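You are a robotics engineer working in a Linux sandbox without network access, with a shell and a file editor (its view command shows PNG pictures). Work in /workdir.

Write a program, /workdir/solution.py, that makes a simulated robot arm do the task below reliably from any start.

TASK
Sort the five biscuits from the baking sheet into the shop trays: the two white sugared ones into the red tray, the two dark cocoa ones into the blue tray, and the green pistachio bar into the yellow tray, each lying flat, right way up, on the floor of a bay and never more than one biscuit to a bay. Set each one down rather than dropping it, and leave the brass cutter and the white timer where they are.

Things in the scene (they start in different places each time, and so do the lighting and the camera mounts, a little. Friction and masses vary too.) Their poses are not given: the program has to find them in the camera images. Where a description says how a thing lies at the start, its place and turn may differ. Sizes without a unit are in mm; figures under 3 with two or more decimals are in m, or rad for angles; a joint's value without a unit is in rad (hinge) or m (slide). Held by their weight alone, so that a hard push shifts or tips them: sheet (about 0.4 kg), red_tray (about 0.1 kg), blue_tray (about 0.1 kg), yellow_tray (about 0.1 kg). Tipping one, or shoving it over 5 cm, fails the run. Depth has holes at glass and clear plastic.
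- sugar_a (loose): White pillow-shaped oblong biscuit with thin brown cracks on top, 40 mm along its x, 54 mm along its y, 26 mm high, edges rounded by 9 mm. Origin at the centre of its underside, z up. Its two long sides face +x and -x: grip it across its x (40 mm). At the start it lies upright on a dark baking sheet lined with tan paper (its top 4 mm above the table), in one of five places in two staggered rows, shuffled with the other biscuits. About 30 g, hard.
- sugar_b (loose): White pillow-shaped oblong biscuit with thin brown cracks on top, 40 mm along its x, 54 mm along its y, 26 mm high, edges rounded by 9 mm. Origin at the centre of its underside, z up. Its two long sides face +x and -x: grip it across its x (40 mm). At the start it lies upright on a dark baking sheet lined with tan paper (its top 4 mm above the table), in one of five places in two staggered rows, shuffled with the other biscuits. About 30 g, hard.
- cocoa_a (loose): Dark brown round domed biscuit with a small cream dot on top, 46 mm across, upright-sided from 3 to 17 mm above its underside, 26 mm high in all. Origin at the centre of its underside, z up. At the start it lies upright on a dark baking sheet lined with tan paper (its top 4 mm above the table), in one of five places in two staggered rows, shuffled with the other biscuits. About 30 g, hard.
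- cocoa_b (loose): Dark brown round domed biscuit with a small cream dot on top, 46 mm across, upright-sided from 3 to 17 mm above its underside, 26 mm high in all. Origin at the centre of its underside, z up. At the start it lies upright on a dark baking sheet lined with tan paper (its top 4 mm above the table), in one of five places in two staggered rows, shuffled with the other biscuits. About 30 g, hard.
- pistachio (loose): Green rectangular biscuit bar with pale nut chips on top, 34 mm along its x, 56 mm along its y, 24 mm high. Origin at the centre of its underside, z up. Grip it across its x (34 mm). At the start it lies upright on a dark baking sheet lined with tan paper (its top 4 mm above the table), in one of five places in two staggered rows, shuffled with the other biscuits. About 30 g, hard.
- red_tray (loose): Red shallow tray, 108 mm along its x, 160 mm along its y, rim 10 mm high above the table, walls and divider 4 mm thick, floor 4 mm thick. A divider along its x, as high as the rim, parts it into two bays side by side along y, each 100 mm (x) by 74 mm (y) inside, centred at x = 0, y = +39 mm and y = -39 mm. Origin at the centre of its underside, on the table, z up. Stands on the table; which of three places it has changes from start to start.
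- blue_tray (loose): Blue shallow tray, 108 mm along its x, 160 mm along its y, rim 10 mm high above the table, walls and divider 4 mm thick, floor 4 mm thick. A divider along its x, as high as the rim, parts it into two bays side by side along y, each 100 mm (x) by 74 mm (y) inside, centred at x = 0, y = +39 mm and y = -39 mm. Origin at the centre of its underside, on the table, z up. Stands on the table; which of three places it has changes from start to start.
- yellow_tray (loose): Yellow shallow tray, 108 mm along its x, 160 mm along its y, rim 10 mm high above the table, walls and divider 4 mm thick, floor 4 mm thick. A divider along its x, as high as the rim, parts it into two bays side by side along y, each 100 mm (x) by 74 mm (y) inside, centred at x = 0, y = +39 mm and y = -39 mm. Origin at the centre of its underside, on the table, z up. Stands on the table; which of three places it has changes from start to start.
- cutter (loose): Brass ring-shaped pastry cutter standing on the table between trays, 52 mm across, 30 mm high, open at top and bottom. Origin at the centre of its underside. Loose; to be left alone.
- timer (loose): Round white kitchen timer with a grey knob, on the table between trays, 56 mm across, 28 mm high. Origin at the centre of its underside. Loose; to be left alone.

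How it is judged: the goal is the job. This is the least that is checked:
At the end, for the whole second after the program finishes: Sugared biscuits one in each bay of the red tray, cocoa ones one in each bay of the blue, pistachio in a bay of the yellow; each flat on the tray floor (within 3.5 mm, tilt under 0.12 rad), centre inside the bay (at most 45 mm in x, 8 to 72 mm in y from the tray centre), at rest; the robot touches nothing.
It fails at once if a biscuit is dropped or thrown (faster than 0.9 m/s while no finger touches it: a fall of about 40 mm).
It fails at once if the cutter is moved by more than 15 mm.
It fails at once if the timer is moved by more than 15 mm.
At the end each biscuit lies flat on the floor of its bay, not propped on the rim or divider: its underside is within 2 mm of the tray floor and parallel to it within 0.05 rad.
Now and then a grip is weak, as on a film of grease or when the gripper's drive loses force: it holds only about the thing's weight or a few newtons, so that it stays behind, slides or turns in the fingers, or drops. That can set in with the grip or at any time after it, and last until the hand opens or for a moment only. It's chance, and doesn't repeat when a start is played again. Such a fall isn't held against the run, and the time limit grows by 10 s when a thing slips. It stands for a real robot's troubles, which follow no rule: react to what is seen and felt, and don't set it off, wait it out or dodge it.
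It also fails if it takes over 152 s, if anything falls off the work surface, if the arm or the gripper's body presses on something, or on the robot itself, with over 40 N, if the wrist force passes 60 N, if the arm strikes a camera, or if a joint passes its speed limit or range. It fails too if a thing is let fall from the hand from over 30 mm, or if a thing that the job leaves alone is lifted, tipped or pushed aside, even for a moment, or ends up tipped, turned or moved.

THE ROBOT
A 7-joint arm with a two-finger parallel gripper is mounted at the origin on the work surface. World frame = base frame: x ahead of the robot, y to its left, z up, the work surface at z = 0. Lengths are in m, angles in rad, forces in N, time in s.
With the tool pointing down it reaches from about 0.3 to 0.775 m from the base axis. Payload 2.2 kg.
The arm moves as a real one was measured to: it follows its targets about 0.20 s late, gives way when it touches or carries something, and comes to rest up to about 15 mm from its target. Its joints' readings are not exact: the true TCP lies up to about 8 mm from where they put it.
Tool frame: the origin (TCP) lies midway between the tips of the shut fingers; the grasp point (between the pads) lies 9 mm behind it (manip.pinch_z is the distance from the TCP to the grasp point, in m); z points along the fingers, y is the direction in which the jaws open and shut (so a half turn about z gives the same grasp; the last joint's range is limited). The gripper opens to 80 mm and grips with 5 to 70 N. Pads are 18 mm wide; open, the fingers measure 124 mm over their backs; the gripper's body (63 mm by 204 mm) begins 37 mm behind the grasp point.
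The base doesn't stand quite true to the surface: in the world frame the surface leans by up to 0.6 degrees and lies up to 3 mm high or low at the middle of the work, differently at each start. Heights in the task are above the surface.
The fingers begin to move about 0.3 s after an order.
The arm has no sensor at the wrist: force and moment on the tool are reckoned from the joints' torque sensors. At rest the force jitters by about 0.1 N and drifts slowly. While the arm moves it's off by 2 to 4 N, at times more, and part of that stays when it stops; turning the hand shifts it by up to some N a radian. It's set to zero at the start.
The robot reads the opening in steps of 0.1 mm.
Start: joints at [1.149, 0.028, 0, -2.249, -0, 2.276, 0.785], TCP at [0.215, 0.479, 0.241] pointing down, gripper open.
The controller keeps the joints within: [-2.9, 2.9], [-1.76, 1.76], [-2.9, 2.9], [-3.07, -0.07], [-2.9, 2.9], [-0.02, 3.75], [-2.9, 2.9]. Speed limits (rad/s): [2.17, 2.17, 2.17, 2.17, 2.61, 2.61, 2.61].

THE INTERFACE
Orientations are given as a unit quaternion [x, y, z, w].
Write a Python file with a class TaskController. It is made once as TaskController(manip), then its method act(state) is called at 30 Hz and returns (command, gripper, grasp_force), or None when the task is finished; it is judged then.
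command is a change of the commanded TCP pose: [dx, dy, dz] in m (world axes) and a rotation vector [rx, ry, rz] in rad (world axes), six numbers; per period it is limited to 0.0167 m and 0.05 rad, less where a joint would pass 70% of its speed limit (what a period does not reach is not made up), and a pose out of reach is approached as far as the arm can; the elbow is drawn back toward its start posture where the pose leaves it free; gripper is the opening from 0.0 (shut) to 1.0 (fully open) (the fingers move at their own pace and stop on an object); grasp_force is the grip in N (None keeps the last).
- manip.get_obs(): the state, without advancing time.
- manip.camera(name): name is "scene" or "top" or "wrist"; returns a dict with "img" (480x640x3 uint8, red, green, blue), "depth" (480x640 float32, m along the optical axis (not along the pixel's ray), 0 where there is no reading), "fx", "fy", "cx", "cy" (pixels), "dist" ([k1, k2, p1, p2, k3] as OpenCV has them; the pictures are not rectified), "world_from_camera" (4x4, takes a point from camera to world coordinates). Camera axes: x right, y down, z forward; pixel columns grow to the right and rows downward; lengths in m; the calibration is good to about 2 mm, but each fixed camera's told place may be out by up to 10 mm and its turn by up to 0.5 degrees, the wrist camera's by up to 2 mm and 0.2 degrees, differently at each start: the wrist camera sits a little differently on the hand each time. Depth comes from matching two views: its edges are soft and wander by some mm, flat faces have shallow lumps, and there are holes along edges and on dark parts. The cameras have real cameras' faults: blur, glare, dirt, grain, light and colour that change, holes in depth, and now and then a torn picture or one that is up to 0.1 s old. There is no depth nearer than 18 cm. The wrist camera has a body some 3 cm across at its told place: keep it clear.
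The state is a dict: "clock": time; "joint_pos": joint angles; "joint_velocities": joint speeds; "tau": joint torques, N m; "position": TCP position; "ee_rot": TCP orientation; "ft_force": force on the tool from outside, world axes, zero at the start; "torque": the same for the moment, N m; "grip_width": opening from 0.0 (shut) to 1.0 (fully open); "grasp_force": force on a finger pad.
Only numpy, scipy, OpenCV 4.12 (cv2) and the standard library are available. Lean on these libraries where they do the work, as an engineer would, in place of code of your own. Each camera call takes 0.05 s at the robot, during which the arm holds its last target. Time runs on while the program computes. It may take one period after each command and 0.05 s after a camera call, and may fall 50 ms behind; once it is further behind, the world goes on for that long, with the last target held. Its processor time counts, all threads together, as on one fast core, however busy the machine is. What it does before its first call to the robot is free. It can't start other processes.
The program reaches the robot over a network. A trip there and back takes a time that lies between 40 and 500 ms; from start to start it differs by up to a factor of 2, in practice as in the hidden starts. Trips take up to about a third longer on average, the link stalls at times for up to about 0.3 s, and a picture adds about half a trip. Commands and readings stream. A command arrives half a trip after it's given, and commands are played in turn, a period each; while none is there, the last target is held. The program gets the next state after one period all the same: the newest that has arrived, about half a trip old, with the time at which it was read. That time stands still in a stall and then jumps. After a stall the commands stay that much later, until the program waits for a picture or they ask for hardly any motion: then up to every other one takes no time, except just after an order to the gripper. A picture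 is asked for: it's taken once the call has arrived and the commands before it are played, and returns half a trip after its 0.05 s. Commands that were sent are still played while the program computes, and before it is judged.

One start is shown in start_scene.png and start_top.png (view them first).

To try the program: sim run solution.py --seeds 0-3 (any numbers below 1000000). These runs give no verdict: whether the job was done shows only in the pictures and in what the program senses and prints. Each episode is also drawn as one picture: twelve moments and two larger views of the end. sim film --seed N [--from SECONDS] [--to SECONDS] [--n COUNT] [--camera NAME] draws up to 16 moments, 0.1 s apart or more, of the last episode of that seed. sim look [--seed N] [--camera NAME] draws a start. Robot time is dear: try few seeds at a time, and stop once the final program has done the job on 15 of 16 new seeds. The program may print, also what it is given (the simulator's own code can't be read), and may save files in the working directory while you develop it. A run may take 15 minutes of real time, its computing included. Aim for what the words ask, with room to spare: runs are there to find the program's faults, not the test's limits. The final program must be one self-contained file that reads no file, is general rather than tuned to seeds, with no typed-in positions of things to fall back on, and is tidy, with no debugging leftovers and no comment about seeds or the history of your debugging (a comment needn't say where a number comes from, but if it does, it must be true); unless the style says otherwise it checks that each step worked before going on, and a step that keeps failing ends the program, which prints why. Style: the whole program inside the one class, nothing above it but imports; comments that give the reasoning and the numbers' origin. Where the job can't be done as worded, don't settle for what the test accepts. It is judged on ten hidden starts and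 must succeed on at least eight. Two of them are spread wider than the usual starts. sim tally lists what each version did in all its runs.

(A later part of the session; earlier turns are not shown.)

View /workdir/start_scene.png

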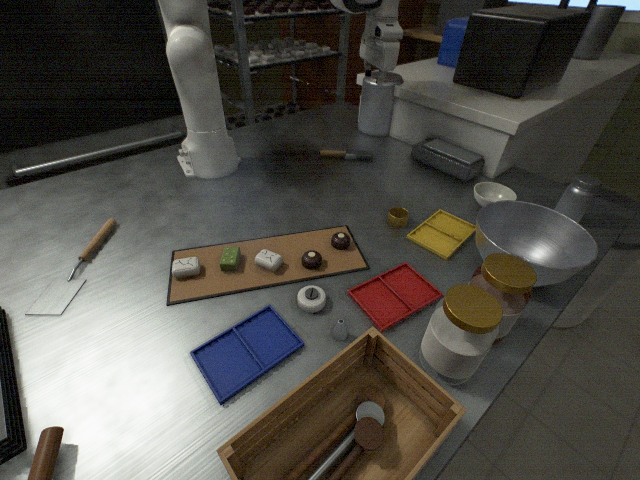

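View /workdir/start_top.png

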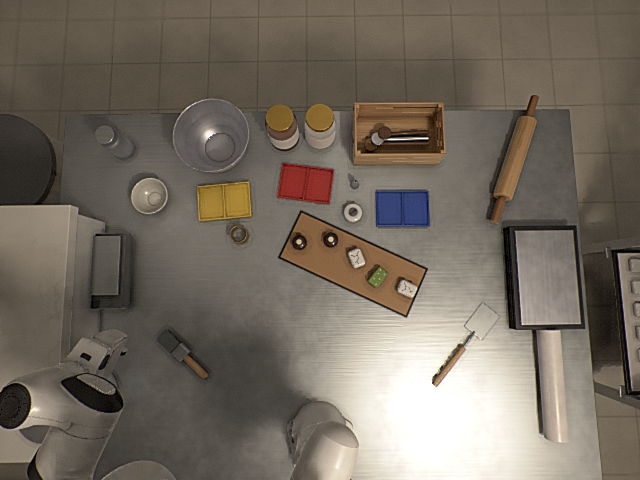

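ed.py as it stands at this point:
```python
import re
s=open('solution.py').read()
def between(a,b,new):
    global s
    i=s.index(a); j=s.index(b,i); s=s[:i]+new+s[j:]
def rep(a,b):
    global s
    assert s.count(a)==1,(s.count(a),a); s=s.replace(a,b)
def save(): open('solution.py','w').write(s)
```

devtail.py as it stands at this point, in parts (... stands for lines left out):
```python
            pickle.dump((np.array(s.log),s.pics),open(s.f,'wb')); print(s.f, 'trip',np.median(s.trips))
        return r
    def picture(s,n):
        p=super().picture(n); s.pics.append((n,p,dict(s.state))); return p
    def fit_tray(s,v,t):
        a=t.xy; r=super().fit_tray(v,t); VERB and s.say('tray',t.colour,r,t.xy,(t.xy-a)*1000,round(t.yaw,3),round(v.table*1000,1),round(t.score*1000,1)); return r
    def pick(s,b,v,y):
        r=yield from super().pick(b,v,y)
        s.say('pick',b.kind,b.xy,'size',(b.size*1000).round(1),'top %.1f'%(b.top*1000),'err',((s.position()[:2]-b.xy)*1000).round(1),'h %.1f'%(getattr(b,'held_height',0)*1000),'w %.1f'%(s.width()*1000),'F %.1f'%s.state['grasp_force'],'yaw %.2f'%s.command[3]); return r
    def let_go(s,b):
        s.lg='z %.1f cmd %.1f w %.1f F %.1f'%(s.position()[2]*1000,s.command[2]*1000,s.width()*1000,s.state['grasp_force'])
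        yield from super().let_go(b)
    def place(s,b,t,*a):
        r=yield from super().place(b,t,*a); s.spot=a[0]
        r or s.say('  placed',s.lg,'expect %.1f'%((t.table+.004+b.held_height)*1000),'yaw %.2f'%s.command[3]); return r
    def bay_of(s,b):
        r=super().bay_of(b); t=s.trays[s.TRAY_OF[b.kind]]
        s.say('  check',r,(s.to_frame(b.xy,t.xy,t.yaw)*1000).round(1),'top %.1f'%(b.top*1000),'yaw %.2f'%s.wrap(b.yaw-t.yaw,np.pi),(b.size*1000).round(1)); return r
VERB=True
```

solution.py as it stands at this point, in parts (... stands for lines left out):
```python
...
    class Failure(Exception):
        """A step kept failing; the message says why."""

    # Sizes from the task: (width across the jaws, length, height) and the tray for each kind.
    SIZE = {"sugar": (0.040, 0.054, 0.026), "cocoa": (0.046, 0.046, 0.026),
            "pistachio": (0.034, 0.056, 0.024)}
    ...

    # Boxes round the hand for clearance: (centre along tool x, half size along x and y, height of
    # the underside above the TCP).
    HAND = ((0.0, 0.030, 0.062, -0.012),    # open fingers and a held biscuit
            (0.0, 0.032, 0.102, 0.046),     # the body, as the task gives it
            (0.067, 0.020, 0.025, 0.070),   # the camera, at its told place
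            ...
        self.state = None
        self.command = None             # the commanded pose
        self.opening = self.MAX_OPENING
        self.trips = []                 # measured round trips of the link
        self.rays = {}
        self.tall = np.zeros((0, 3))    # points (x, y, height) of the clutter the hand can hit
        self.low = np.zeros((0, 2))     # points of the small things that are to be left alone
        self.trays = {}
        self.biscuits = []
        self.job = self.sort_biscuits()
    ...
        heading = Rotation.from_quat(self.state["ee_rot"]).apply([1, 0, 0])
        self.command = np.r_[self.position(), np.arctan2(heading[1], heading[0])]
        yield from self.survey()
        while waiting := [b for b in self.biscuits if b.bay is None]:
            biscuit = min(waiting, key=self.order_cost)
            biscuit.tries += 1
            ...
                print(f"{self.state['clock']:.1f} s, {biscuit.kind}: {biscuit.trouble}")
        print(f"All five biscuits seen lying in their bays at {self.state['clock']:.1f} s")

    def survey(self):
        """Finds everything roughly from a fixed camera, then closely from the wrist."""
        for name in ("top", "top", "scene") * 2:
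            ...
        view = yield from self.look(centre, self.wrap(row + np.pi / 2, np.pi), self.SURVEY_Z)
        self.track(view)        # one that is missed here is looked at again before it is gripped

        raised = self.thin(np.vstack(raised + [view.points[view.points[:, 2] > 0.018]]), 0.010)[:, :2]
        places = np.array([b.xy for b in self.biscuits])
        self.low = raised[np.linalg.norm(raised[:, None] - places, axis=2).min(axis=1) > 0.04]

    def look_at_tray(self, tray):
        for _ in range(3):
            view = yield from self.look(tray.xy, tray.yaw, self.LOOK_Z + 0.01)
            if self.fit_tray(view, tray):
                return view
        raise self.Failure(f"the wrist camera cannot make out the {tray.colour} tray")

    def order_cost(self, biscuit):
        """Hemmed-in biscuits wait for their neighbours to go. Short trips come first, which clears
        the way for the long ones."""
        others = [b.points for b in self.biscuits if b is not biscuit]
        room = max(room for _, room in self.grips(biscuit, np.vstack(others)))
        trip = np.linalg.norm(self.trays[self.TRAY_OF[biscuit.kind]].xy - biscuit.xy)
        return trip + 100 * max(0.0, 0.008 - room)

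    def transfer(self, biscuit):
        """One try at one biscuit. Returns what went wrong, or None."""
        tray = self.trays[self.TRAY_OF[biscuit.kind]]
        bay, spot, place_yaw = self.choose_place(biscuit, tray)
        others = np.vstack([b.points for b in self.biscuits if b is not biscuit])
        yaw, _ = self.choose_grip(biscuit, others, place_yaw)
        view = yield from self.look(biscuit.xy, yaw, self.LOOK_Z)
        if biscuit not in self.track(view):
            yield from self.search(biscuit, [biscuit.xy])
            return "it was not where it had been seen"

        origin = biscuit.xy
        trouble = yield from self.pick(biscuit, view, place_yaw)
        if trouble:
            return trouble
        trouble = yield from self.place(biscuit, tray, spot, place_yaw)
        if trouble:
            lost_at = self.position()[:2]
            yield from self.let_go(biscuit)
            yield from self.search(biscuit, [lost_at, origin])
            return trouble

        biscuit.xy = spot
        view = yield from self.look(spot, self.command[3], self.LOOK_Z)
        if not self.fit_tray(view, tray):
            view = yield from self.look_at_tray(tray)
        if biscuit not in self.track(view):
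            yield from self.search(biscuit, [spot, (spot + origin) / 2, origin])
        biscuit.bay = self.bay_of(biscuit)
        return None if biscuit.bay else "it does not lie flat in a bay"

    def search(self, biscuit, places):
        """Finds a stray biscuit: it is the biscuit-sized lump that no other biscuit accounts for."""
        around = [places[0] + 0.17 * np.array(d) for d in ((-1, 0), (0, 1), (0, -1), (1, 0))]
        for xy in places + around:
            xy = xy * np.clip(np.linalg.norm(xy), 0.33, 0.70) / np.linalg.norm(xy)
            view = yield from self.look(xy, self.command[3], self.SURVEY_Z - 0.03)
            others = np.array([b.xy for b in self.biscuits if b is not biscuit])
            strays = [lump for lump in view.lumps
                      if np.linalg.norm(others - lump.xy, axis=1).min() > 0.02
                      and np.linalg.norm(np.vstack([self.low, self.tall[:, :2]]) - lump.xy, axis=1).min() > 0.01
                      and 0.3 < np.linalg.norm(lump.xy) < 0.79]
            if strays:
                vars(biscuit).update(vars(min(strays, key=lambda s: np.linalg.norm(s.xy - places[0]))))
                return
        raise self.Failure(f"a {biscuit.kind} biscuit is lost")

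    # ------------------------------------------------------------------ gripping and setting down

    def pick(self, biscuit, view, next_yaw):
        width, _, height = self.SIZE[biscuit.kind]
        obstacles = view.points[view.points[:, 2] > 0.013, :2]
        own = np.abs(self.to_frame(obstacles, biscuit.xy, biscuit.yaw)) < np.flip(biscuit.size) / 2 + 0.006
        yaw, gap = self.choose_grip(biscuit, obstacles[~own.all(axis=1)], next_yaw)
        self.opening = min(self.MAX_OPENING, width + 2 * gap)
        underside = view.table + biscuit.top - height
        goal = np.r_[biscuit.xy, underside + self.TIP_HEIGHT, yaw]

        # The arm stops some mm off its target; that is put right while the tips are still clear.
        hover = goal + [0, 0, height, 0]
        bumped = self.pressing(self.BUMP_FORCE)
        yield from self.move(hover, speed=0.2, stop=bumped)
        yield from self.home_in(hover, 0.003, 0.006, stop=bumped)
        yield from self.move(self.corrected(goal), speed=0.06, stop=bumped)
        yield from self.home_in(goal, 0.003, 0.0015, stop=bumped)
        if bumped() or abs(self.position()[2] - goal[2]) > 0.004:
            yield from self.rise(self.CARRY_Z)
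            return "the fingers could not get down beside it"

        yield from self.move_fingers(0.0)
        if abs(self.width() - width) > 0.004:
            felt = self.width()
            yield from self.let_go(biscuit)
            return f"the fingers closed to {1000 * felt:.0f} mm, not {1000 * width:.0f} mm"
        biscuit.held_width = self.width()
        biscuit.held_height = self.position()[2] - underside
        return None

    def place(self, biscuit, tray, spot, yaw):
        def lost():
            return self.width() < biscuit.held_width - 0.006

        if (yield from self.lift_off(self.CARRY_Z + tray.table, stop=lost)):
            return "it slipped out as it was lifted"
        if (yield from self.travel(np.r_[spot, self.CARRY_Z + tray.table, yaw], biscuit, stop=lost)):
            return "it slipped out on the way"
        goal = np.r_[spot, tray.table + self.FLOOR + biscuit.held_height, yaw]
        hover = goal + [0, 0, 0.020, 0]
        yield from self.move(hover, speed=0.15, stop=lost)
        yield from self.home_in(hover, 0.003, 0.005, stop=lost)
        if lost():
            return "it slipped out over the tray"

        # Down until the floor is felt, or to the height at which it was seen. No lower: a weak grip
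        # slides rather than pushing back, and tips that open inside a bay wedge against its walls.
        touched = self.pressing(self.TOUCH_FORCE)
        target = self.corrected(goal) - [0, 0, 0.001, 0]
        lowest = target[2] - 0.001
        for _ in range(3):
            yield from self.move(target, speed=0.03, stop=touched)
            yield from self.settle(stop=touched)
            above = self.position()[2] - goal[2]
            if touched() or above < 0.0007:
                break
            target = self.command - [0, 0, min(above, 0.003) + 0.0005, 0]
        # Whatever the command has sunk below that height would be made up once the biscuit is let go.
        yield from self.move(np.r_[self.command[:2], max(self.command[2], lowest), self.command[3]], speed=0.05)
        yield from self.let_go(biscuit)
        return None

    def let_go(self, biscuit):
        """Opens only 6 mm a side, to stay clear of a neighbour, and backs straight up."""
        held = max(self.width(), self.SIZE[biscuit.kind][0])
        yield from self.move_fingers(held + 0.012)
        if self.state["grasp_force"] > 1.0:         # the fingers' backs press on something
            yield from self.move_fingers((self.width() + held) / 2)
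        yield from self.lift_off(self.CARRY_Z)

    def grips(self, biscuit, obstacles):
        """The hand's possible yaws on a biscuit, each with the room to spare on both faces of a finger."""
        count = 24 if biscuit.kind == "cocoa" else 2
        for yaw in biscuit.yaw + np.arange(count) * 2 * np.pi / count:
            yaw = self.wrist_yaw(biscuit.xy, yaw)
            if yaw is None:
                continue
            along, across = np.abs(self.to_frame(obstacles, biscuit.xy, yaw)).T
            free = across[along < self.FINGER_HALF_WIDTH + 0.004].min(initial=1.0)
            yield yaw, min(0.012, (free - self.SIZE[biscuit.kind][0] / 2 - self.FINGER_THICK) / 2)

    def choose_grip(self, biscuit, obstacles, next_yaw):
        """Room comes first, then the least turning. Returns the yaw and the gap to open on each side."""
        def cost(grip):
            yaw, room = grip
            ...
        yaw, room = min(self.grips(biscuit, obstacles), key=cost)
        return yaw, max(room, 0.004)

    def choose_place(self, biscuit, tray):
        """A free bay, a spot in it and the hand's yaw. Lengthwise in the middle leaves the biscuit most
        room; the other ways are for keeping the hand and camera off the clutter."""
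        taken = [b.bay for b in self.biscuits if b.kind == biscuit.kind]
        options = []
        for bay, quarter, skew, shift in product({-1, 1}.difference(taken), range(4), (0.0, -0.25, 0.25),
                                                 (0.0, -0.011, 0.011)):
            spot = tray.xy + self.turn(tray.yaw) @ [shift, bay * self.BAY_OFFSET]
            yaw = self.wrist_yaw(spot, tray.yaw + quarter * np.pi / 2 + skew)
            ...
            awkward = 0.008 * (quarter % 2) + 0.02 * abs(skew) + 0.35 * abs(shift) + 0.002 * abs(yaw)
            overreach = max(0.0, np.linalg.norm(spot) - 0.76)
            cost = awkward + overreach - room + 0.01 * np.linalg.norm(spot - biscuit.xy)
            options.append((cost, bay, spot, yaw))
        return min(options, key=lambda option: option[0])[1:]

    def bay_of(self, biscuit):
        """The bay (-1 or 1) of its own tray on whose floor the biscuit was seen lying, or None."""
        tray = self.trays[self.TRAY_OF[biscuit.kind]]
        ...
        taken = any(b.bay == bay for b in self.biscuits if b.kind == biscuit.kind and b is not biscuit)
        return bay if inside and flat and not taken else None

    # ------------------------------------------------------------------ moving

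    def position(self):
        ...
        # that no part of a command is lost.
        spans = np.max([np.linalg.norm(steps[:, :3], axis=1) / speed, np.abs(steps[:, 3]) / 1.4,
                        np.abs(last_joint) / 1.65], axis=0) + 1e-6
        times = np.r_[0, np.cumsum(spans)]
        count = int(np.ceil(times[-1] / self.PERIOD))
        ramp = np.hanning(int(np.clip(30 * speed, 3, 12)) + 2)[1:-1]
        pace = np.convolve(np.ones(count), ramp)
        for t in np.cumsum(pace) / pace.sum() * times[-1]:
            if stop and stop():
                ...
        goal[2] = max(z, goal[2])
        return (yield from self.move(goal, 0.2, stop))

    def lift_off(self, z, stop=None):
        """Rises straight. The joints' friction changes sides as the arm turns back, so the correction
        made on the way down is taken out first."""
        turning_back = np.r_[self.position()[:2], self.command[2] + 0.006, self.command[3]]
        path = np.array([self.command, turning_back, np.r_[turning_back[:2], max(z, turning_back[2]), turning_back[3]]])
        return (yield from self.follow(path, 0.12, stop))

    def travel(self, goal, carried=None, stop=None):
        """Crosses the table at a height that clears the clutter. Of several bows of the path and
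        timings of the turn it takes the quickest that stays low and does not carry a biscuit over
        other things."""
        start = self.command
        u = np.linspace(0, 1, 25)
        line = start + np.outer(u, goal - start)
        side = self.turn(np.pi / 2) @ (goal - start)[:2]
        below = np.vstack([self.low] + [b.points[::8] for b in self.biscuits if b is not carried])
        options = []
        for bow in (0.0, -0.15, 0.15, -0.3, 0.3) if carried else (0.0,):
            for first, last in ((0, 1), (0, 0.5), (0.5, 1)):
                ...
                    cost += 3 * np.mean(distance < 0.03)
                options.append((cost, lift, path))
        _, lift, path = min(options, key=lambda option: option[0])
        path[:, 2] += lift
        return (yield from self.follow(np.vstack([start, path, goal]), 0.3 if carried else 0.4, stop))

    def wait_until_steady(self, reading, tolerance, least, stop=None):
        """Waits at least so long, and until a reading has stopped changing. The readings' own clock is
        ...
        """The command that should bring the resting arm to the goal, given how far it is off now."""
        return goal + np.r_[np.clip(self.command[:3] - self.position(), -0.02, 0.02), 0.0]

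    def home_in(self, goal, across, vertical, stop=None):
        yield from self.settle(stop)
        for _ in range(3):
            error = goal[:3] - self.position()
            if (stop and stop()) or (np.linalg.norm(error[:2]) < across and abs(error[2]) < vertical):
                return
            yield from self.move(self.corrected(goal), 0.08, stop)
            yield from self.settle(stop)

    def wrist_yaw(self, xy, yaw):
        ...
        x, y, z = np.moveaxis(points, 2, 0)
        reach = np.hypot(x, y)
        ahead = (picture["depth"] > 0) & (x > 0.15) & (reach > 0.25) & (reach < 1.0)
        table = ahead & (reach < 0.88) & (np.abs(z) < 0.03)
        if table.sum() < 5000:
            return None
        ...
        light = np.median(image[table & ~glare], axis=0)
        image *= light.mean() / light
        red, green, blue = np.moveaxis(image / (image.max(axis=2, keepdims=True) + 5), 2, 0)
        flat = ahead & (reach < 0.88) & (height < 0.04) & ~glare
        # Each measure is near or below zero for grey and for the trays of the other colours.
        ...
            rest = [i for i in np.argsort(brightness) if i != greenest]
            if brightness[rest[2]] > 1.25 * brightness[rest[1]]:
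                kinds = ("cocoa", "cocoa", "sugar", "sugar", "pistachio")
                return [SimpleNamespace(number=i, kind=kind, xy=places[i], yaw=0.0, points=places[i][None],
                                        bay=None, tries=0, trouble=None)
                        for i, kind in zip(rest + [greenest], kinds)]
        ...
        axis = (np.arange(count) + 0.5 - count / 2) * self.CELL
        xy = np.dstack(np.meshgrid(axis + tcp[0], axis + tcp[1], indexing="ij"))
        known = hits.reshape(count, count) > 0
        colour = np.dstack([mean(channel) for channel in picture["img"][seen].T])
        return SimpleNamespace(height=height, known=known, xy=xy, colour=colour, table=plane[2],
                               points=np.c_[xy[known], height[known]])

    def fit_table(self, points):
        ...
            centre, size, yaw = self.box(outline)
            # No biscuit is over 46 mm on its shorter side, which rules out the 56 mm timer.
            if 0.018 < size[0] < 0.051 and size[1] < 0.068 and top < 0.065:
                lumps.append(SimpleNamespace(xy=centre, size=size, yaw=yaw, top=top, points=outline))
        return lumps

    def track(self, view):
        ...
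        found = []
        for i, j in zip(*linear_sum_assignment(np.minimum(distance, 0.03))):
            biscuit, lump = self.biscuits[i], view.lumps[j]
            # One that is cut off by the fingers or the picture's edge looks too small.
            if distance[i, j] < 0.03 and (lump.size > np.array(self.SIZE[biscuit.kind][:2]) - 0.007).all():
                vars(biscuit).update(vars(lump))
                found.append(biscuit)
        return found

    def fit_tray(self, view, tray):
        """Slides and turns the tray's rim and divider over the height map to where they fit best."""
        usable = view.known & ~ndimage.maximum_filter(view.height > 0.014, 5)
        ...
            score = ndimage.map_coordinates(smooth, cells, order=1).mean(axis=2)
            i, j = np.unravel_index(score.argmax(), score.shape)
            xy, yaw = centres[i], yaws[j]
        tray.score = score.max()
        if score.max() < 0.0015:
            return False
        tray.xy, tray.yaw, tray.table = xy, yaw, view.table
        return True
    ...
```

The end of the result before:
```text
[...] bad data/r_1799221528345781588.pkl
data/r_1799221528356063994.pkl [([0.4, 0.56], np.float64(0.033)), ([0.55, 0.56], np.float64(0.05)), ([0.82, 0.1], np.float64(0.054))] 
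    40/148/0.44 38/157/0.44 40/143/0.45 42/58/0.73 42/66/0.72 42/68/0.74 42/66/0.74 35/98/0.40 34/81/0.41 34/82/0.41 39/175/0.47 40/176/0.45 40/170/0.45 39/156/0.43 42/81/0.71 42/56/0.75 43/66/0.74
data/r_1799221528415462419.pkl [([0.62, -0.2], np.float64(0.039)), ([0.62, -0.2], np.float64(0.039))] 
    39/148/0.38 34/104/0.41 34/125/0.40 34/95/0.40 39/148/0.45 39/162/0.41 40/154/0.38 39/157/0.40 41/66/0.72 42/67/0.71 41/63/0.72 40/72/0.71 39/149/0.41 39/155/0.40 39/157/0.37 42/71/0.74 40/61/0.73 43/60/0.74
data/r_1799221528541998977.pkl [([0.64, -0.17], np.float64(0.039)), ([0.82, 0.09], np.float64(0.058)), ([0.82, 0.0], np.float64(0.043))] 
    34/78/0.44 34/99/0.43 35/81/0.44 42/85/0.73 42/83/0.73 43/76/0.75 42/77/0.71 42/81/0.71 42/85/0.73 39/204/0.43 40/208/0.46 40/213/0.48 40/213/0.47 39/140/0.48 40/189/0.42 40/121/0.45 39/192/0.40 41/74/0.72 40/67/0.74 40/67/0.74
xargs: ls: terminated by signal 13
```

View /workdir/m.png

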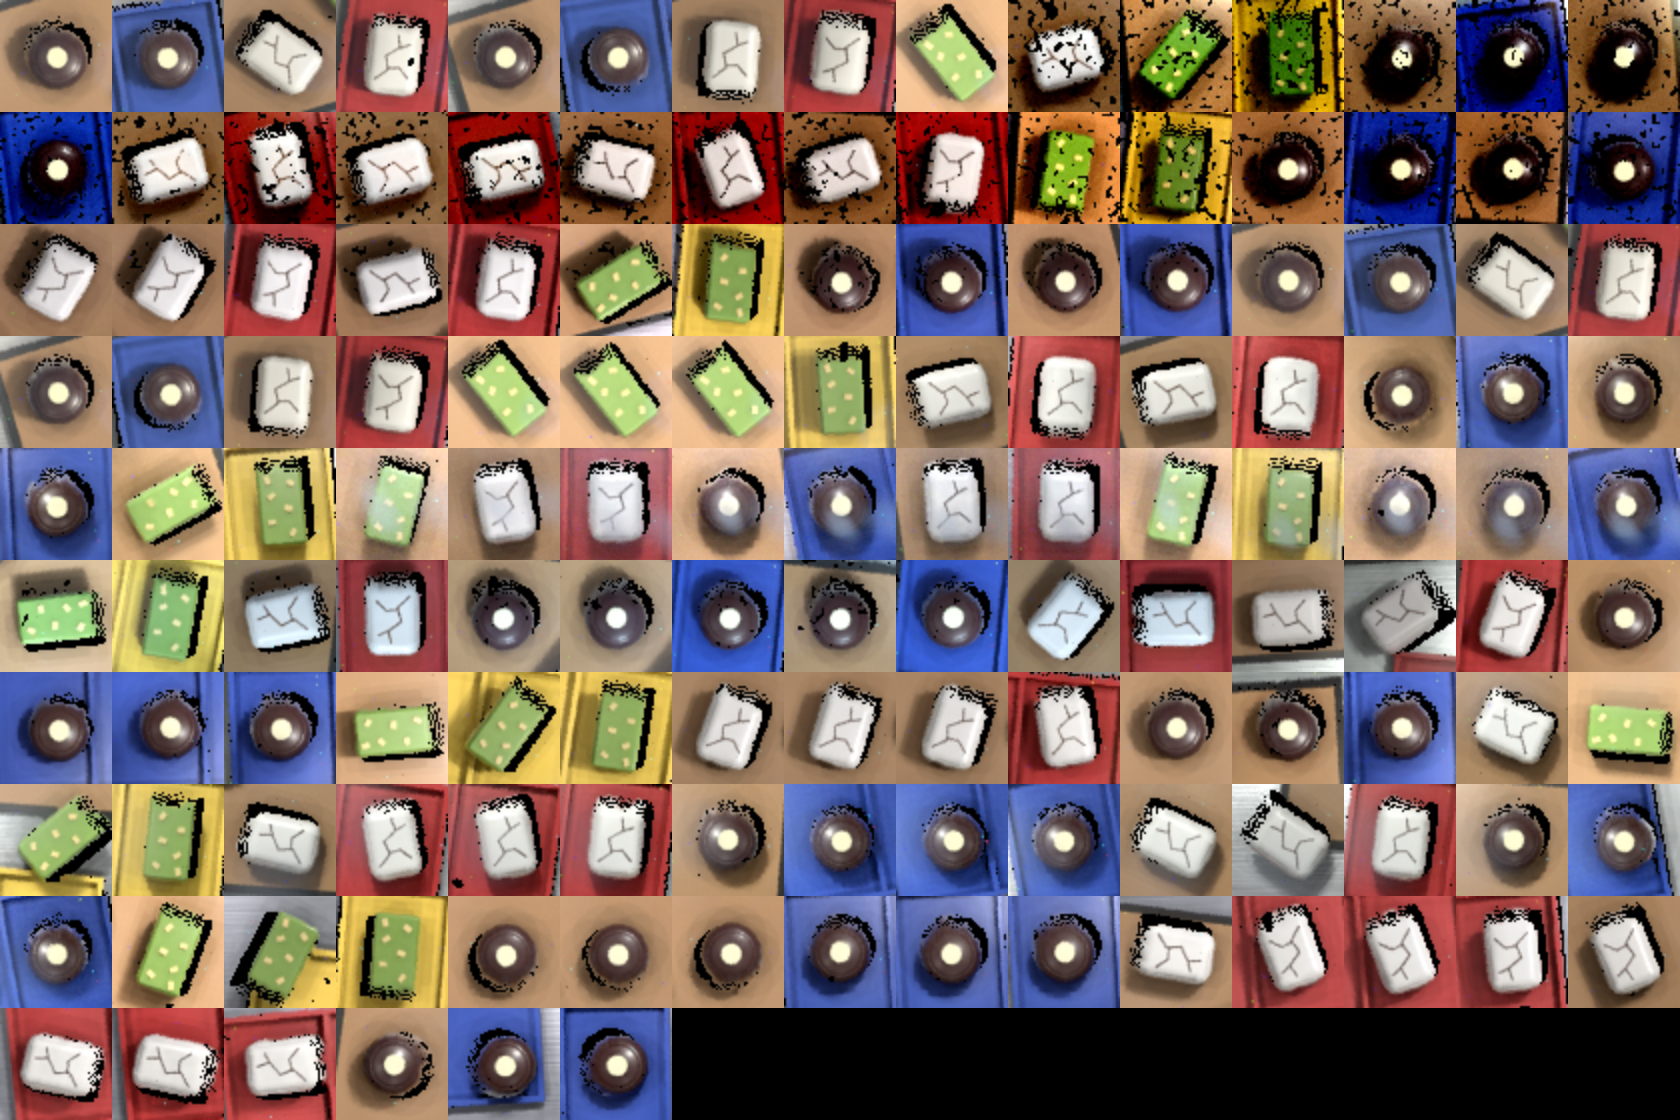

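```bash
cd /workdir; rm data/r_*; cat > e4.py <<'E'
from ed import *
rep('''    # Sizes from the task''','''    class Biscuit:
        """What is known of one biscuit."""

        def __init__(self, kind, xy):
            self.kind, self.xy, self.yaw = kind, xy, 0.0
            self.points = xy[None]      # its outline, filled, once the wrist camera has seen it
            self.size = self.top = self.marked = None
            self.done = False
            self.tries = 0

        def update(self, lump):
            # One that lay in its bay and has been knocked is checked again.
            self.done = self.done and np.linalg.norm(lump.xy - self.xy) < 0.008
            self.xy, self.yaw, self.points = lump.xy, lump.yaw, lump.points
            self.size, self.top, self.marked = lump.size, lump.top, lump.marked

    # Sizes from the task''')
between("                return [SimpleNamespace(number","        return []\n\n    def look","                return [self.Biscuit(kind, places[i]) for i, kind in zip(rest + [greenest], kinds)]\n")
rep("    HAND = ((0.0, 0.030, 0.062, -0.012),    # open fingers and a held biscuit","    HAND = ((0.0, 0.030, 0.048, -0.020),    # the fingertips and a held biscuit, even if it slides 10 mm")
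rep('''        self.tall = np.zeros((0, 3))    # points (x, y, height) of the clutter the hand can hit
        self.low = np.zeros((0, 2))     # points of the small things that are to be left alone
''','''        self.clutter = np.zeros((0, 3))     # points (x, y, height) of all that is to be left alone
''')
between('        while waiting :=','    def survey','''        while waiting := [b for b in self.biscuits if not b.done]:
            biscuit = min(waiting, key=self.order_cost)
            biscuit.tries += 1
            trouble = yield from self.transfer(biscuit)
            if trouble and biscuit.tries >= self.TRIES:
                raise self.Failure(f"{biscuit.tries} tries at a {biscuit.kind} biscuit failed, last because {trouble}")
            if trouble:
                print(f"{self.state['clock']:.1f} s: trying a {biscuit.kind} biscuit again, because {trouble}")
        for biscuit in self.biscuits:
            if not biscuit.marked:
                raise self.Failure(f"a {biscuit.kind} biscuit shows no markings, so it may be upside down in its bay")
        print(f"{self.state['clock']:.1f} s: all five biscuits were seen lying flat in their bays")

''')
between('        raised = self.thin(np.vstack(raised','    def look_at_tray','''        # The cutter, the timer and other small things only show well in the wrist's pictures.
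        raised = self.thin(np.vstack(raised + [view.points[view.points[:, 2] > 0.018]]), 0.006)
        places = np.array([b.xy for b in self.biscuits])
        apart = np.linalg.norm(raised[:, None, :2] - places, axis=2).min(axis=1) > 0.045
        self.clutter = self.thin(np.vstack([self.clutter, raised[apart]]), 0.008)

''')
between('    def order_cost','    # ------------------------------------------------------------------ gripping','''    def order_cost(self, biscuit):
        """One that has been tried comes first, as it may lie in another's way. Hemmed-in biscuits wait
        for their neighbours to go. Short trips come early, which clears the way for the long ones."""
        room = max(room for _, room in self.grips(biscuit, self.others(biscuit)))
        trip = np.linalg.norm(self.tray_of(biscuit).xy - biscuit.xy)
        return trip + 100 * max(0.0, 0.008 - room) - 10 * (biscuit.tries > 0)

    def tray_of(self, biscuit):
        return self.trays[self.TRAY_OF[biscuit.kind]]

    def others(self, biscuit):
        return np.vstack([b.points for b in self.biscuits if b is not biscuit])

    def transfer(self, biscuit):
        """One try at one biscuit. Returns what went wrong, or None."""
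        tray = self.tray_of(biscuit)
        _, place_yaw = self.choose_place(biscuit)
        # Looking from straight above, turned as for the grip, makes the arm's and the camera's errors
        # nearly the same in the picture as in the grip. A surprise is confirmed by a second look.
        for _ in range(2):
            expected = biscuit.xy
            yaw, _ = self.choose_grip(biscuit, self.others(biscuit), place_yaw)
            view = yield from self.look(biscuit.xy, yaw, self.LOOK_Z)
            found = biscuit in self.track(view)
            if found and np.linalg.norm(biscuit.xy - expected) < 0.008:
                break
        if not found:
            yield from self.search(biscuit, [biscuit.xy])
            return "it was not where it had been seen" if self.is_whole(biscuit, biscuit) else "it lies on its side"
        if self.distance_from(tray, biscuit.xy) < 0 and self.fit_tray(view, tray) and self.lies_in_bay(biscuit):
            biscuit.done = True
            return None

        origin = biscuit.xy
        spot, place_yaw = self.choose_place(biscuit)
        trouble = yield from self.pick(biscuit, view, place_yaw)
        if trouble:
            return trouble
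        trouble = yield from self.place(biscuit, spot, place_yaw)
        if trouble:
            lost_at = self.position()[:2]
            yield from self.search(biscuit, [lost_at, origin])
            return trouble

        biscuit.xy = spot
        view = yield from self.look(spot, self.command[3], self.LOOK_Z)
        if not self.fit_tray(view, tray):
            view = yield from self.look_at_tray(tray)
        if biscuit not in self.track(view):
            yield from self.search(biscuit, [spot, (spot + origin) / 2, origin])
            return "it was not where it had been set down"
        biscuit.done = self.lies_in_bay(biscuit)
        return None if biscuit.done else "it does not lie flat and clear in a bay"

    def search(self, biscuit, places):
        """Finds a stray biscuit: a lump of about its size, within reach, that nothing else accounts for."""
        def mismatch(lump):
            return 10 * np.abs(lump.size - self.SIZE[biscuit.kind][:2]).sum() + np.linalg.norm(lump.xy - places[0])

        self.opening = self.MAX_OPENING     # out of the picture
        around = [places[0] + 0.17 * np.array(d) for d in ((-1, 0), (0, 1), (0, -1), (1, 0))]
        others = [b for b in self.biscuits if b is not biscuit]
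        known = np.vstack([self.clutter[:, :2]] + [b.points for b in others])
        for xy in places + around:
            xy = xy * np.clip(np.linalg.norm(xy), 0.33, 0.72) / np.linalg.norm(xy)
            view = yield from self.look(xy, self.command[3], self.LOOK_Z + 0.04)
            strays = [lump for lump in view.lumps if 0.3 < np.linalg.norm(lump.xy) < 0.79
                      and np.linalg.norm(known - lump.xy, axis=1).min() > 0.008]
            if strays:
                biscuit.update(min(strays, key=mismatch))
                self.track(view)
                return
        raise self.Failure(f"a {biscuit.kind} biscuit is lost")

''')
between('    def pick(','    def grips','''    def pick(self, biscuit, view, next_yaw):
        """Closes the fingers on a biscuit that has just been seen. Returns what went wrong, or None."""
        width, _, height = self.SIZE[biscuit.kind]
        obstacles = view.points[view.points[:, 2] > 0.013, :2]      # the tips pass over the 10 mm rims
        own = np.abs(self.to_frame(obstacles, biscuit.xy, biscuit.yaw)) < np.flip(biscuit.size) / 2 + 0.006
        yaw, gap = self.choose_grip(biscuit, obstacles[~own.all(axis=1)], next_yaw)
        self.opening = min(self.MAX_OPENING, width + 2 * gap)
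        underside = view.table + biscuit.top - height
        goal = np.r_[biscuit.xy, underside + self.TIP_HEIGHT, yaw]
        if any(self.distance_from(tray, biscuit.xy) < 0.05 for tray in self.trays.values()):
            goal[2] = max(goal[2], view.table + 0.013)

        # The arm stops some mm off its target; that is put right while the tips are still clear.
        hover = goal + [0, 0, height, 0]
        bumped = self.pressing(self.BUMP_FORCE)
        if abs(yaw - self.command[3]) > 0.3:
            yield from self.travel(np.r_[goal[:2], self.command[2], yaw])
        yield from self.move(hover, speed=0.2, stop=bumped)
        yield from self.home_in(hover, 0.003, 0.006, 1, stop=bumped)
        yield from self.move(self.corrected(goal), speed=0.06, stop=bumped)
        yield from self.home_in(goal, 0.003, 0.0015, 3, stop=bumped)
        if bumped() or abs(self.position()[2] - goal[2]) > 0.004:
            yield from self.lift_off(self.CARRY_Z)
            return "the fingers could not get down beside it"

        yield from self.move_fingers(0.0)
        felt = self.width()
        if abs(felt - width) > 0.004:
            yield from self.let_go(width)
            return f"the fingers closed to {1000 * felt:.0f} mm, not {1000 * width:.0f} mm"
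        self.held_height = self.position()[2] - underside
        return None

    def place(self, biscuit, spot, yaw):
        """Carries the held biscuit to a spot and sets it down. Returns what went wrong, or None."""
        def lost():
            # Narrower than any biscuit any way round. One that has only slid is still set down.
            return self.width() < 0.018

        table = self.tray_of(biscuit).table
        if (yield from self.lift_off(table + self.CARRY_Z, stop=lost)):
            return "it slipped out as it was lifted"
        if (yield from self.travel(np.r_[spot, table + self.CARRY_Z, yaw], biscuit, stop=lost)):
            return "it slipped out on the way"
        goal = np.r_[spot, table + self.FLOOR + self.held_height, yaw]
        hover = goal + [0, 0, 0.020, 0]
        yield from self.move(hover, speed=0.12, stop=lost)
        yield from self.home_in(hover, 0.006, 0.006, 1, stop=lost)
        if lost():
            return "it slipped out over the tray"

        # The arm's error changes as it sinks, so it is measured once more just over the floor.
        rest = self.state["ft_force"][2]
        touched = self.pressing(self.TOUCH_FORCE)
        near = goal + [0, 0, 0.007, 0]
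        yield from self.move(self.corrected(near), speed=0.04, stop=touched)
        yield from self.settle()
        # Down until the floor is felt, or to the height at which it was seen. No lower: a weak grip
        # slides rather than pushing back, and tips that open inside a bay wedge against its walls.
        target = self.corrected(goal) - [0, 0, 0.001, 0]
        lowest = target[2] - 0.001
        for _ in range(4):
            above = self.position()[2] - goal[2]
            if self.state["ft_force"][2] - rest > 0.8 * self.TOUCH_FORCE or above < 0.001:
                break
            yield from self.move(target, speed=0.03, stop=self.pressing(self.TOUCH_FORCE))
            yield from self.settle()
            target = self.command - [0, 0, np.clip(self.position()[2] - goal[2], 0.0, 0.003) + 0.0005, 0]
        # Whatever the command has sunk below that height would be made up once the biscuit is let go.
        yield from self.move(np.r_[self.command[:2], max(self.command[2], lowest), self.command[3]], speed=0.05)
        yield from self.let_go(self.SIZE[biscuit.kind][0])
        return None

    def let_go(self, width):
        """Opens only 7 mm a side, to stay clear of a neighbour, and backs straight up."""
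        width = max(self.width(), width)
        yield from self.move_fingers(width + 0.014)
        if self.state["grasp_force"] > 1.0:         # the fingers' backs press on something
            yield from self.move_fingers((self.width() + width) / 2)
        yield from self.lift_off(self.CARRY_Z)

''')
rep('''        self.trips = []   ''','''        self.held_height = None         # of the TCP above the held biscuit's underside
        self.trips = []   ''')
between('    def choose_place','        options = []\n        for bay, q','''    def choose_place(self, biscuit):
        """A spot in a free bay and the hand's yaw there. Lengthwise in the middle leaves the biscuit most
        room; crosswise, askew or shifted are for keeping the hand and the camera off the clutter."""
        tray = self.tray_of(biscuit)
        others = self.to_frame(self.others(biscuit), tray.xy, tray.yaw)
        free = [bay for bay in (-1, 1)
                if not (np.abs(others - [0, bay * self.BAY_OFFSET]) < self.BAY_HALF - 0.008).all(axis=1).any()]
        if not free:
            raise self.Failure(f"no bay of the {tray.colour} tray is free")
''')
rep('''product({-1, 1}.difference(taken), range(4), (0.0, -0.25, 0.25),
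                                                 (0.0, -0.011, 0.011)):''','''product(free, range(4), (0.0, -0.25, 0.25), (0.0, -0.011, 0.011)):''')
rep("options.append((cost, bay, spot, yaw))","options.append((cost, spot, yaw))")
between('    def bay_of','    # ------------------------------------------------------------------ moving','''    def lies_in_bay(self, biscuit):
        """Whether the biscuit was seen alone in a bay of its tray, at the height of one that lies flat
        and over 1 mm clear of the walls, so that it cannot be propped on them."""
        tray = self.tray_of(biscuit)
        width, length, height = self.SIZE[biscuit.kind]
        centre = self.to_frame(biscuit.xy, tray.xy, tray.yaw)
        middle = [0, np.sign(centre[1]) * self.BAY_OFFSET]
        extent = width / 2 if biscuit.kind == "cocoa" else np.abs(self.turn(biscuit.yaw - tray.yaw)) @ [length, width] / 2
        clear = (np.abs(centre - middle) + extent < self.BAY_HALF - 0.001).all()
        alone = not any((np.abs(self.to_frame(b.xy, tray.xy, tray.yaw) - middle) < self.BAY_HALF).all()
                        for b in self.biscuits if b is not biscuit and b.done)
        return bool(clear and alone and abs(biscuit.top - self.FLOOR - height) < 0.0018)

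    def distance_from(self, tray, xy):
        """How far a point lies outside a tray's outline; negative inside."""
        return (np.abs(self.to_frame(xy, tray.xy, tray.yaw)) - self.TRAY_HALF).max()

''')
rep('''        times = np.r_[0, np.cumsum(spans)]
''','''        times = np.r_[0, np.cumsum(spans)]
        if times[-1] < 0.002:
            return False
''')
between('    def lift_off','    def travel','''    def lift_off(self, z, stop=None):
        """Rises straight. The joints' friction changes sides as the arm turns back, and the hand swings
        some 8 mm away from the base; so the correction made on the way down is taken out, and the
        command leans 4 mm the other way."""
        xy = self.position()[:2]
        turned = np.r_[xy * (1 - 0.004 / np.linalg.norm(xy)), self.command[2] + 0.010, self.command[3]]
        top = np.r_[turned[:2], max(z, turned[2]), turned[3]]
        return (yield from self.follow(np.array([self.command, turned, top]), 0.12, stop))

''')
rep("        below = np.vstack([self.low] + [b.points[::8] for b in self.biscuits if b is not carried])\n","        below = np.vstack([self.clutter[self.clutter[:, 2] < 0.045, :2], self.others(carried)[::8]])\n")
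rep("0.3 if carried else 0.4, stop))","0.22 if carried else 0.4, stop))")
rep('''        path[:, 2] += lift
''','''        path[:, 2] += lift
        # A biscuit is carried slowly enough that, should it slip, it is unlikely to tumble on landing.
''')
between('    def home_in','        yield from self.settle(stop)\n        for','''    def home_in(self, goal, across, vertical, corrections, stop=None):
        """Corrects the command until the arm rests within the tolerances. Where a longer move follows,
        one correction is enough: more would only wind the command up against stuck joints."""
''')
rep('''        for _ in range(3):
            error''','''        for _ in range(corrections):
            error''')
between('                lumps.append(','        return lumps','''                # Cracks, dot and chips give the top a contrast of 0.3 or more.
                dark, pale = np.percentile(view.red[owner == label][np.linalg.norm(xy - centre, axis=1) < 0.014], [2, 98])
                lumps.append(SimpleNamespace(xy=centre, size=size, yaw=yaw, top=top, points=outline,
                                             marked=pale - dark > 0.2 * (pale + 2)))
''')
rep('''        colour = np.dstack([mean(channel) for channel in picture["img"][seen].T])
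        return SimpleNamespace(height=height, known=known, xy=xy, colour=colour, table=plane[2],
                               points=np.c_[xy[known], height[known]])''','''        return SimpleNamespace(height=height, known=known, xy=xy, red=mean(picture["img"][..., 0][seen]),
                               table=plane[2], points=np.c_[xy[known], height[known]])''')
between('            # One that is cut off','        return found','''            if distance[i, j] < 0.03 and self.is_whole(biscuit, lump):
                biscuit.update(lump)
                found.append(biscuit)
''')
rep('''    def fit_tray(''','''    def is_whole(self, biscuit, lump):
        """A biscuit looks too small if it is on its side, or cut off by a finger or the picture's edge."""
        return (lump.size > np.array(self.SIZE[biscuit.kind][:2]) - 0.007).all()

    def fit_tray(''')
rep('''        tray.score = score.max()
        if score.max() < 0.0015:
''','''        if score.max() < 0.0018:        # a true fit scores about 0.003
''')
import ed
ed.s=ed.s.replace('self.tall','self.clutter').replace('reach < 0.88','reach < 0.92')
save()
E
python3 e4.py
python3 - <<'E'
s=open('/workdir/devtail.py').read()
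i=s.index("    def fit_tray");
s=s[:i]+'''    def pick(s,b,v,y):
        r=yield from super().pick(b,v,y)
        s.msg='%-9s %s e%s h%.1f w%.1f op%.0f yaw%.1f'%(b.kind,b.xy.round(2),((s.position()[:2]-b.xy)*1000).round(0),(s.held_height or 0)*1000,s.width()*1000,s.gap*1000,s.command[3]); return r
    def choose_grip(s,*a):
        r=super().choose_grip(*a); s.gap=r[1]; return r
    def let_go(s,b):
        s.lg=(s.position(),s.width()*1000,s.state['grasp_force'])
        yield from super().let_go(b)
    def place(s,b,spot,yaw):
        r=yield from super().place(b,spot,yaw); s.spot=spot
        if not r: s.msg+=' | dz%.1f w%.1f F%.0f yaw%.1f clr%.0f'%((s.lg[0][2]-s.tray_of(b).table-.004-s.held_height)*1000,s.lg[1],s.lg[2],yaw,min(99,1000*s.clearance(np.r_[spot,.012,yaw])))
        return r
    def lies_in_bay(s,b):
        r=super().lies_in_bay(b); t=s.tray_of(b)
        s.say(s.msg,'|',r,(s.to_frame(b.xy,t.xy,t.yaw)*1000).round(0),'top%.1f'%(b.top*1000),'a%.2f'%s.wrap(b.yaw-t.yaw,np.pi),b.marked); s.msg='(look)'; return r
'''
s=s.replace("s.pics.append((n,p,dict(s.state)))","len(s.pics)<28 and s.pics.append((n,p,dict(s.state)))")
open('/workdir/devtail.py','w').write(s)
E
cat solution.py devtail.py > dev.py; sim run dev.py --seeds 40-47
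```

```text
seed 40: ran (87.13 s, 1.14 s of it while the program computed)
  peaks (forces smoothed over 0.04 s; joint_speed as a share of its limit): {'wrist_N': 2.78, 'joint_speed': 0.59}
  printed:
      23.6 sugar     [0.55 0.07] e[-1. -0.] h10.2 w39.7 op12 yaw-1.2 | dz0.8 w39.7 F25 yaw-0.0 clr29 | True [ 1. 41.] top30.2 a0.01 True
      38.8 pistachio [0.57 0.16] e[-1. -0.] h11.3 w33.6 op8 yaw1.3 | dz1.0 w33.6 F25 yaw0.1 clr99 | True [  4. -37.] top28.5 a0.01 True
      52.9 cocoa     [ 0.43 -0.11] e[-1. -0.] h11.1 w44.7 op12 yaw0.1 | dz0.5 w44.7 F25 yaw-0.1 clr85 | True [-0. 41.] top30.4 a-1.13 True
      69.4 sugar     [0.48 0.1 ] e[-1.  0.] h10.4 w39.7 op12 yaw0.9 | dz0.9 w39.7 F25 yaw-0.0 clr35 | True [ -7. -37.] top30.3 a0.01 True
      85.7 cocoa     [0.5  0.19] e[-1. -1.] h10.0 w44.8 op12 yaw0.0 | dz1.3 w44.8 F25 yaw-0.1 clr83 | True [  1. -37.] top30.3 a0.54 True
    85.7 s: all five biscuits were seen lying flat in their bays
    /workdir/data/r_1799222059611682161.pkl trip 0.10553333333333419
seed 41: ran (98.99 s, 1.0 s of it while the program computed)
  peaks (forces smoothed over 0.04 s; joint_speed as a share of its limit): {'wrist_N': 4.08, 'joint_speed': 0.62}
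  printed:
      24.5 sugar     [ 0.59 -0.05] e[-1.  0.] h10.5 w39.7 op10 yaw-1.3 | dz2.0 w39.7 F25 yaw0.2 clr30 | True [ -8. -37.] top30.6 a-0.02 True
    33.3 s: trying a sugar biscuit again, because it slipped out on the way
      47.1 sugar     [ 0.57 -0.15] e[-1.  1.] h11.1 w39.7 op12 yaw-0.1 | dz0.3 w39.7 F25 yaw0.2 clr33 | True [-10.  40.] top30.4 a0.02 True
      61.1 cocoa     [ 0.51 -0.06] e[-1.  1.] h10.6 w44.6 op12 yaw-0.2 | dz0.7 w44.6 F25 yaw-0.1 clr46 | True [ 0. 41.] top30.7 a-1.42 True
      79.3 cocoa     [0.5  0.04] e[-1.  0.] h10.7 w44.7 op12 yaw-0.1 | dz1.9 w44.7 F25 yaw1.4 clr28 | True [  2. -38.] top30.6 a-1.42 True
      97.5 pistachio [ 0.57 -0.26] e[-1.  1.] h10.6 w33.6 op12 yaw-0.1 | dz1.5 w33.6 F25 yaw0.2 clr41 | True [  4. -38.] top28.8 a-0.00 True
    97.5 s: all five biscuits were seen lying flat in their bays
    /workdir/data/r_1799222059610301001.pkl trip 0.08333333333333619
seed 42: ran (87.61 s, 0.99 s of it while the program computed)
  peaks (forces smoothed over 0.04 s; joint_speed as a share of its limit): {'wrist_N': 4.22, 'joint_speed': 0.63}
  printed:
      24.2 sugar     [0.49 0.13] e[-1. -1.] h10.3 w39.9 op12 yaw-1.1 | dz0.8 w39.9 F25 yaw0.1 clr79 | True [  1. -38.] top30.3 a-0.02 True
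      39.5 pistachio [ 0.5  -0.15] e[-0. -0.] h10.9 w33.6 op12 yaw-0.8 | dz0.9 w33.6 F25 yaw0.0 clr45 | True [ -0. -39.] top28.5 a-0.01 True
      54.5 cocoa     [ 0.49 -0.01] e[0. 0.] h10.5 w44.7 op12 yaw0.1 | dz1.2 w44.7 F25 yaw-0.0 clr53 | True [-1. 40.] top30.3 a-1.40 True
      69.4 sugar     [ 0.56 -0.06] e[-1. -0.] h11.5 w39.7 op12 yaw-1.0 | dz1.2 w39.7 F25 yaw0.1 clr26 | True [-2. 40.] top30.2 a-0.02 True
      86.2 cocoa     [0.56 0.05] e[-1.  1.] h11.3 w44.6 op12 yaw0.3 | dz0.9 w44.6 F25 yaw1.5 clr17 | True [  1. -37.] top30.5 a0.03 True
    86.2 s: all five biscuits were seen lying flat in their bays
    /workdir/data/r_1799222059613831657.pkl trip 0.061133333333333435
seed 43: ran (90.79 s, 1.11 s of it while the program computed)
  peaks (forces smoothed over 0.04 s; joint_speed as a share of its limit): {'wrist_N': 3.35, 'joint_speed': 0.64}
  printed:
      26.3 cocoa     [0.58 0.15] e[-1. -1.] h10.4 w44.6 op12 yaw0.3 | dz1.0 w44.7 F25 yaw3.1 clr31 | True [  3. -39.] top30.1 a-1.56 True
      42.6 cocoa     [ 0.57 -0.09] e[-0.  0.] h10.8 w44.6 op12 yaw2.9 | dz0.9 w44.6 F25 yaw-0.0 clr26 | True [-16.  40.] top30.0 a-1.10 True
      58.3 sugar     [0.53 0.09] e[-1.  0.] h10.5 w39.7 op12 yaw-0.9 | dz1.0 w39.7 F25 yaw-0.0 clr44 | True [ 1. 40.] top30.2 a-0.02 True
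      73.5 pistachio [ 0.54 -0.02] e[-1. -0.] h11.1 w33.6 op12 yaw-1.0 | dz0.9 w33.6 F25 yaw0.0 clr67 | True [  1. -39.] top28.5 a-0.02 True
      89.3 sugar     [0.53 0.23] e[-1. -1.] h11.0 w39.7 op12 yaw1.0 | dz1.0 w39.7 F25 yaw-0.0 clr99 | True [  3. -38.] top30.3 a-0.01 True
    89.3 s: all five biscuits were seen lying flat in their bays
    /workdir/data/r_1799222059610155398.pkl trip 0.08886666666666669
seed 44: ran (92.86 s, 1.17 s of it while the program computed)
  peaks (forces smoothed over 0.04 s; joint_speed as a share of its limit): {'wrist_N': 4.17, 'joint_speed': 0.64}
  printed:
      22.4 cocoa     [0.48 0.19] e[-1. -0.] h10.1 w44.7 op12 yaw0.0 | dz0.7 w44.7 F25 yaw-0.0 clr99 | True [  1. -37.] top30.5 a0.78 True
    31.3 s: trying a pistachio biscuit again, because it slipped out on the way
      46.6 pistachio [ 0.43 -0.14] e[-1.  0.] h10.4 w33.6 op7 yaw-0.3 | dz1.2 w33.6 F25 yaw0.1 clr32 | True [  3. -37.] top28.5 a0.01 True
      60.2 sugar     [0.47 0.01] e[-1.  0.] h10.7 w39.5 op12 yaw-0.4 | dz1.0 w39.5 F25 yaw0.1 clr65 | True [ 0. 42.] top30.2 a-0.04 True
      76.3 sugar     [0.5 0.1] e[-1. -0.] h10.8 w39.7 op12 yaw-0.8 | dz2.2 w39.7 F25 yaw0.1 clr55 | True [  2. -38.] top30.3 a-0.02 True
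      91.4 cocoa     [ 0.47 -0.09] e[-1. -0.] h11.5 w44.4 op12 yaw0.5 | dz0.5 w44.4 F25 yaw1.6 clr62 | True [-2. 44.] top30.1 a0.46 True
    91.4 s: all five biscuits were seen lying flat in their bays
    /workdir/data/r_1799222201405502036.pkl trip 0.07226666666666688
seed 45: ran (82.97 s, 0.88 s of it while the program computed)
  peaks (forces smoothed over 0.04 s; joint_speed as a share of its limit): {'wrist_N': 3.07, 'joint_speed': 0.61}
  printed:
      21.9 sugar     [0.51 0.01] e[-1. -1.] h10.6 w39.7 op12 yaw0.3 | dz-0.2 w39.7 F8 yaw-0.1 clr99 | True [  2. -39.] top30.3 a0.00 True
      35.6 cocoa     [ 0.44 -0.09] e[-1.  0.] h10.7 w44.7 op12 yaw0.0 | dz0.8 w44.7 F25 yaw0.1 clr46 | True [ 0. 39.] top30.1 a0.60 True
      50.6 pistachio [ 0.45 -0.27] e[-1.  0.] h10.6 w33.6 op12 yaw1.4 | dz1.9 w33.6 F25 yaw-0.2 clr32 | True [  4. -39.] top28.5 a0.01 True
      66.2 cocoa     [ 0.52 -0.08] e[-0.  0.] h10.8 w44.7 op12 yaw-0.3 | dz1.0 w44.7 F25 yaw-1.5 clr38 | True [  1. -41.] top30.3 a-0.10 True
      81.6 sugar     [ 0.5  -0.19] e[-1.  0.] h11.6 w39.7 op12 yaw-2.1 | dz0.7 w39.7 F25 yaw-0.1 clr99 | True [-2. 40.] top30.3 a-0.02 True
    81.6 s: all five biscuits were seen lying flat in their bays
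    /workdir/data/r_1799222202942054117.pkl trip 0.0666666666666663
seed 46: ran (90.62 s, 1.02 s of it while the program computed)
  peaks (forces smoothed over 0.04 s; joint_speed as a share of its limit): {'wrist_N': 3.75, 'joint_speed': 0.64}
  printed:
      24.2 sugar     [0.55 0.24] e[-1. -1.] h9.8 w39.7 op12 yaw-0.0 | dz0.6 w39.7 F25 yaw0.1 clr58 | True [  2. -37.] top30.1 a0.02 True
      40.9 pistachio [ 0.54 -0.02] e[-1.  0.] h11.0 w33.6 op12 yaw1.2 | dz1.3 w33.6 F25 yaw-0.1 clr28 | True [  1. -38.] top28.4 a0.01 True
      55.2 cocoa     [ 0.49 -0.1 ] e[0. 0.] h10.4 w44.6 op12 yaw0.0 | dz0.4 w44.6 F25 yaw0.0 clr43 | True [-1. 40.] top30.2 a-1.34 True
      70.5 sugar     [0.52 0.06] e[-1.  0.] h11.1 w39.9 op12 yaw1.6 | dz0.6 w39.9 F25 yaw1.7 clr49 | True [-0. 37.] top30.2 a1.49 True
      89.2 cocoa     [0.52 0.14] e[-1.  0.] h10.4 w44.6 op12 yaw1.6 | dz1.0 w44.6 F25 yaw0.0 clr73 | True [  2. -37.] top30.3 a0.97 True
    89.2 s: all five biscuits were seen lying flat in their bays
    /workdir/data/r_1799222209905842440.pkl trip 0.10553333333333419
seed 47: ran (91.2 s, 1.11 s of it while the program computed)
  peaks (forces smoothed over 0.04 s; joint_speed as a share of its limit): {'wrist_N': 3.97, 'joint_speed': 0.64}
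  printed:
      24.0 pistachio [0.54 0.12] e[-1. -1.] h10.5 w33.8 op9 yaw0.1 | dz0.9 w33.8 F25 yaw0.1 clr84 | True [  3. -38.] top28.7 a0.05 True
      39.7 cocoa     [ 0.47 -0.11] e[-1.  0.] h10.9 w44.8 op12 yaw0.8 | dz1.0 w44.8 F25 yaw0.2 clr33 | True [-1. 40.] top30.4 a1.52 True
      55.0 cocoa     [ 0.42 -0.16] e[-0.  1.] h10.7 w44.7 op12 yaw0.3 | dz1.2 w44.7 F25 yaw0.2 clr30 | True [ -9. -38.] top30.4 a0.57 True
      71.8 sugar     [ 0.47 -0.03] e[-1.  0.] h10.4 w39.8 op12 yaw1.6 | dz0.9 w39.8 F25 yaw0.0 clr77 | True [ 2. 40.] top30.4 a-0.04 True
      89.8 sugar     [0.53 0.04] e[-1. -0.] h10.3 w39.8 op12 yaw-1.4 | dz1.4 w39.8 F25 yaw-1.5 clr51 | True [  5. -38.] top30.6 a1.53 True
    89.8 s: all five biscuits were seen lying flat in their bays
    /workdir/data/r_1799222227550462635.pkl trip 0.09446666666666488
seed 40 drawn, picture: /workdir/pics/film_47_40.png
seed 41 drawn, picture: /workdir/pics/film_47_41.png
seed 42 drawn, picture: /workdir/pics/film_47_42.png
seed 43 drawn, picture: /workdir/pics/film_47_43.png
seed 44 drawn, picture: /workdir/pics/film_47_44.png
seed 45 drawn, picture: /workdir/pics/film_47_45.png
seed 46 drawn, picture: /workdir/pics/film_47_46.png
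seed 47 drawn, picture: /workdir/pics/film_47_47.png
8 run
```

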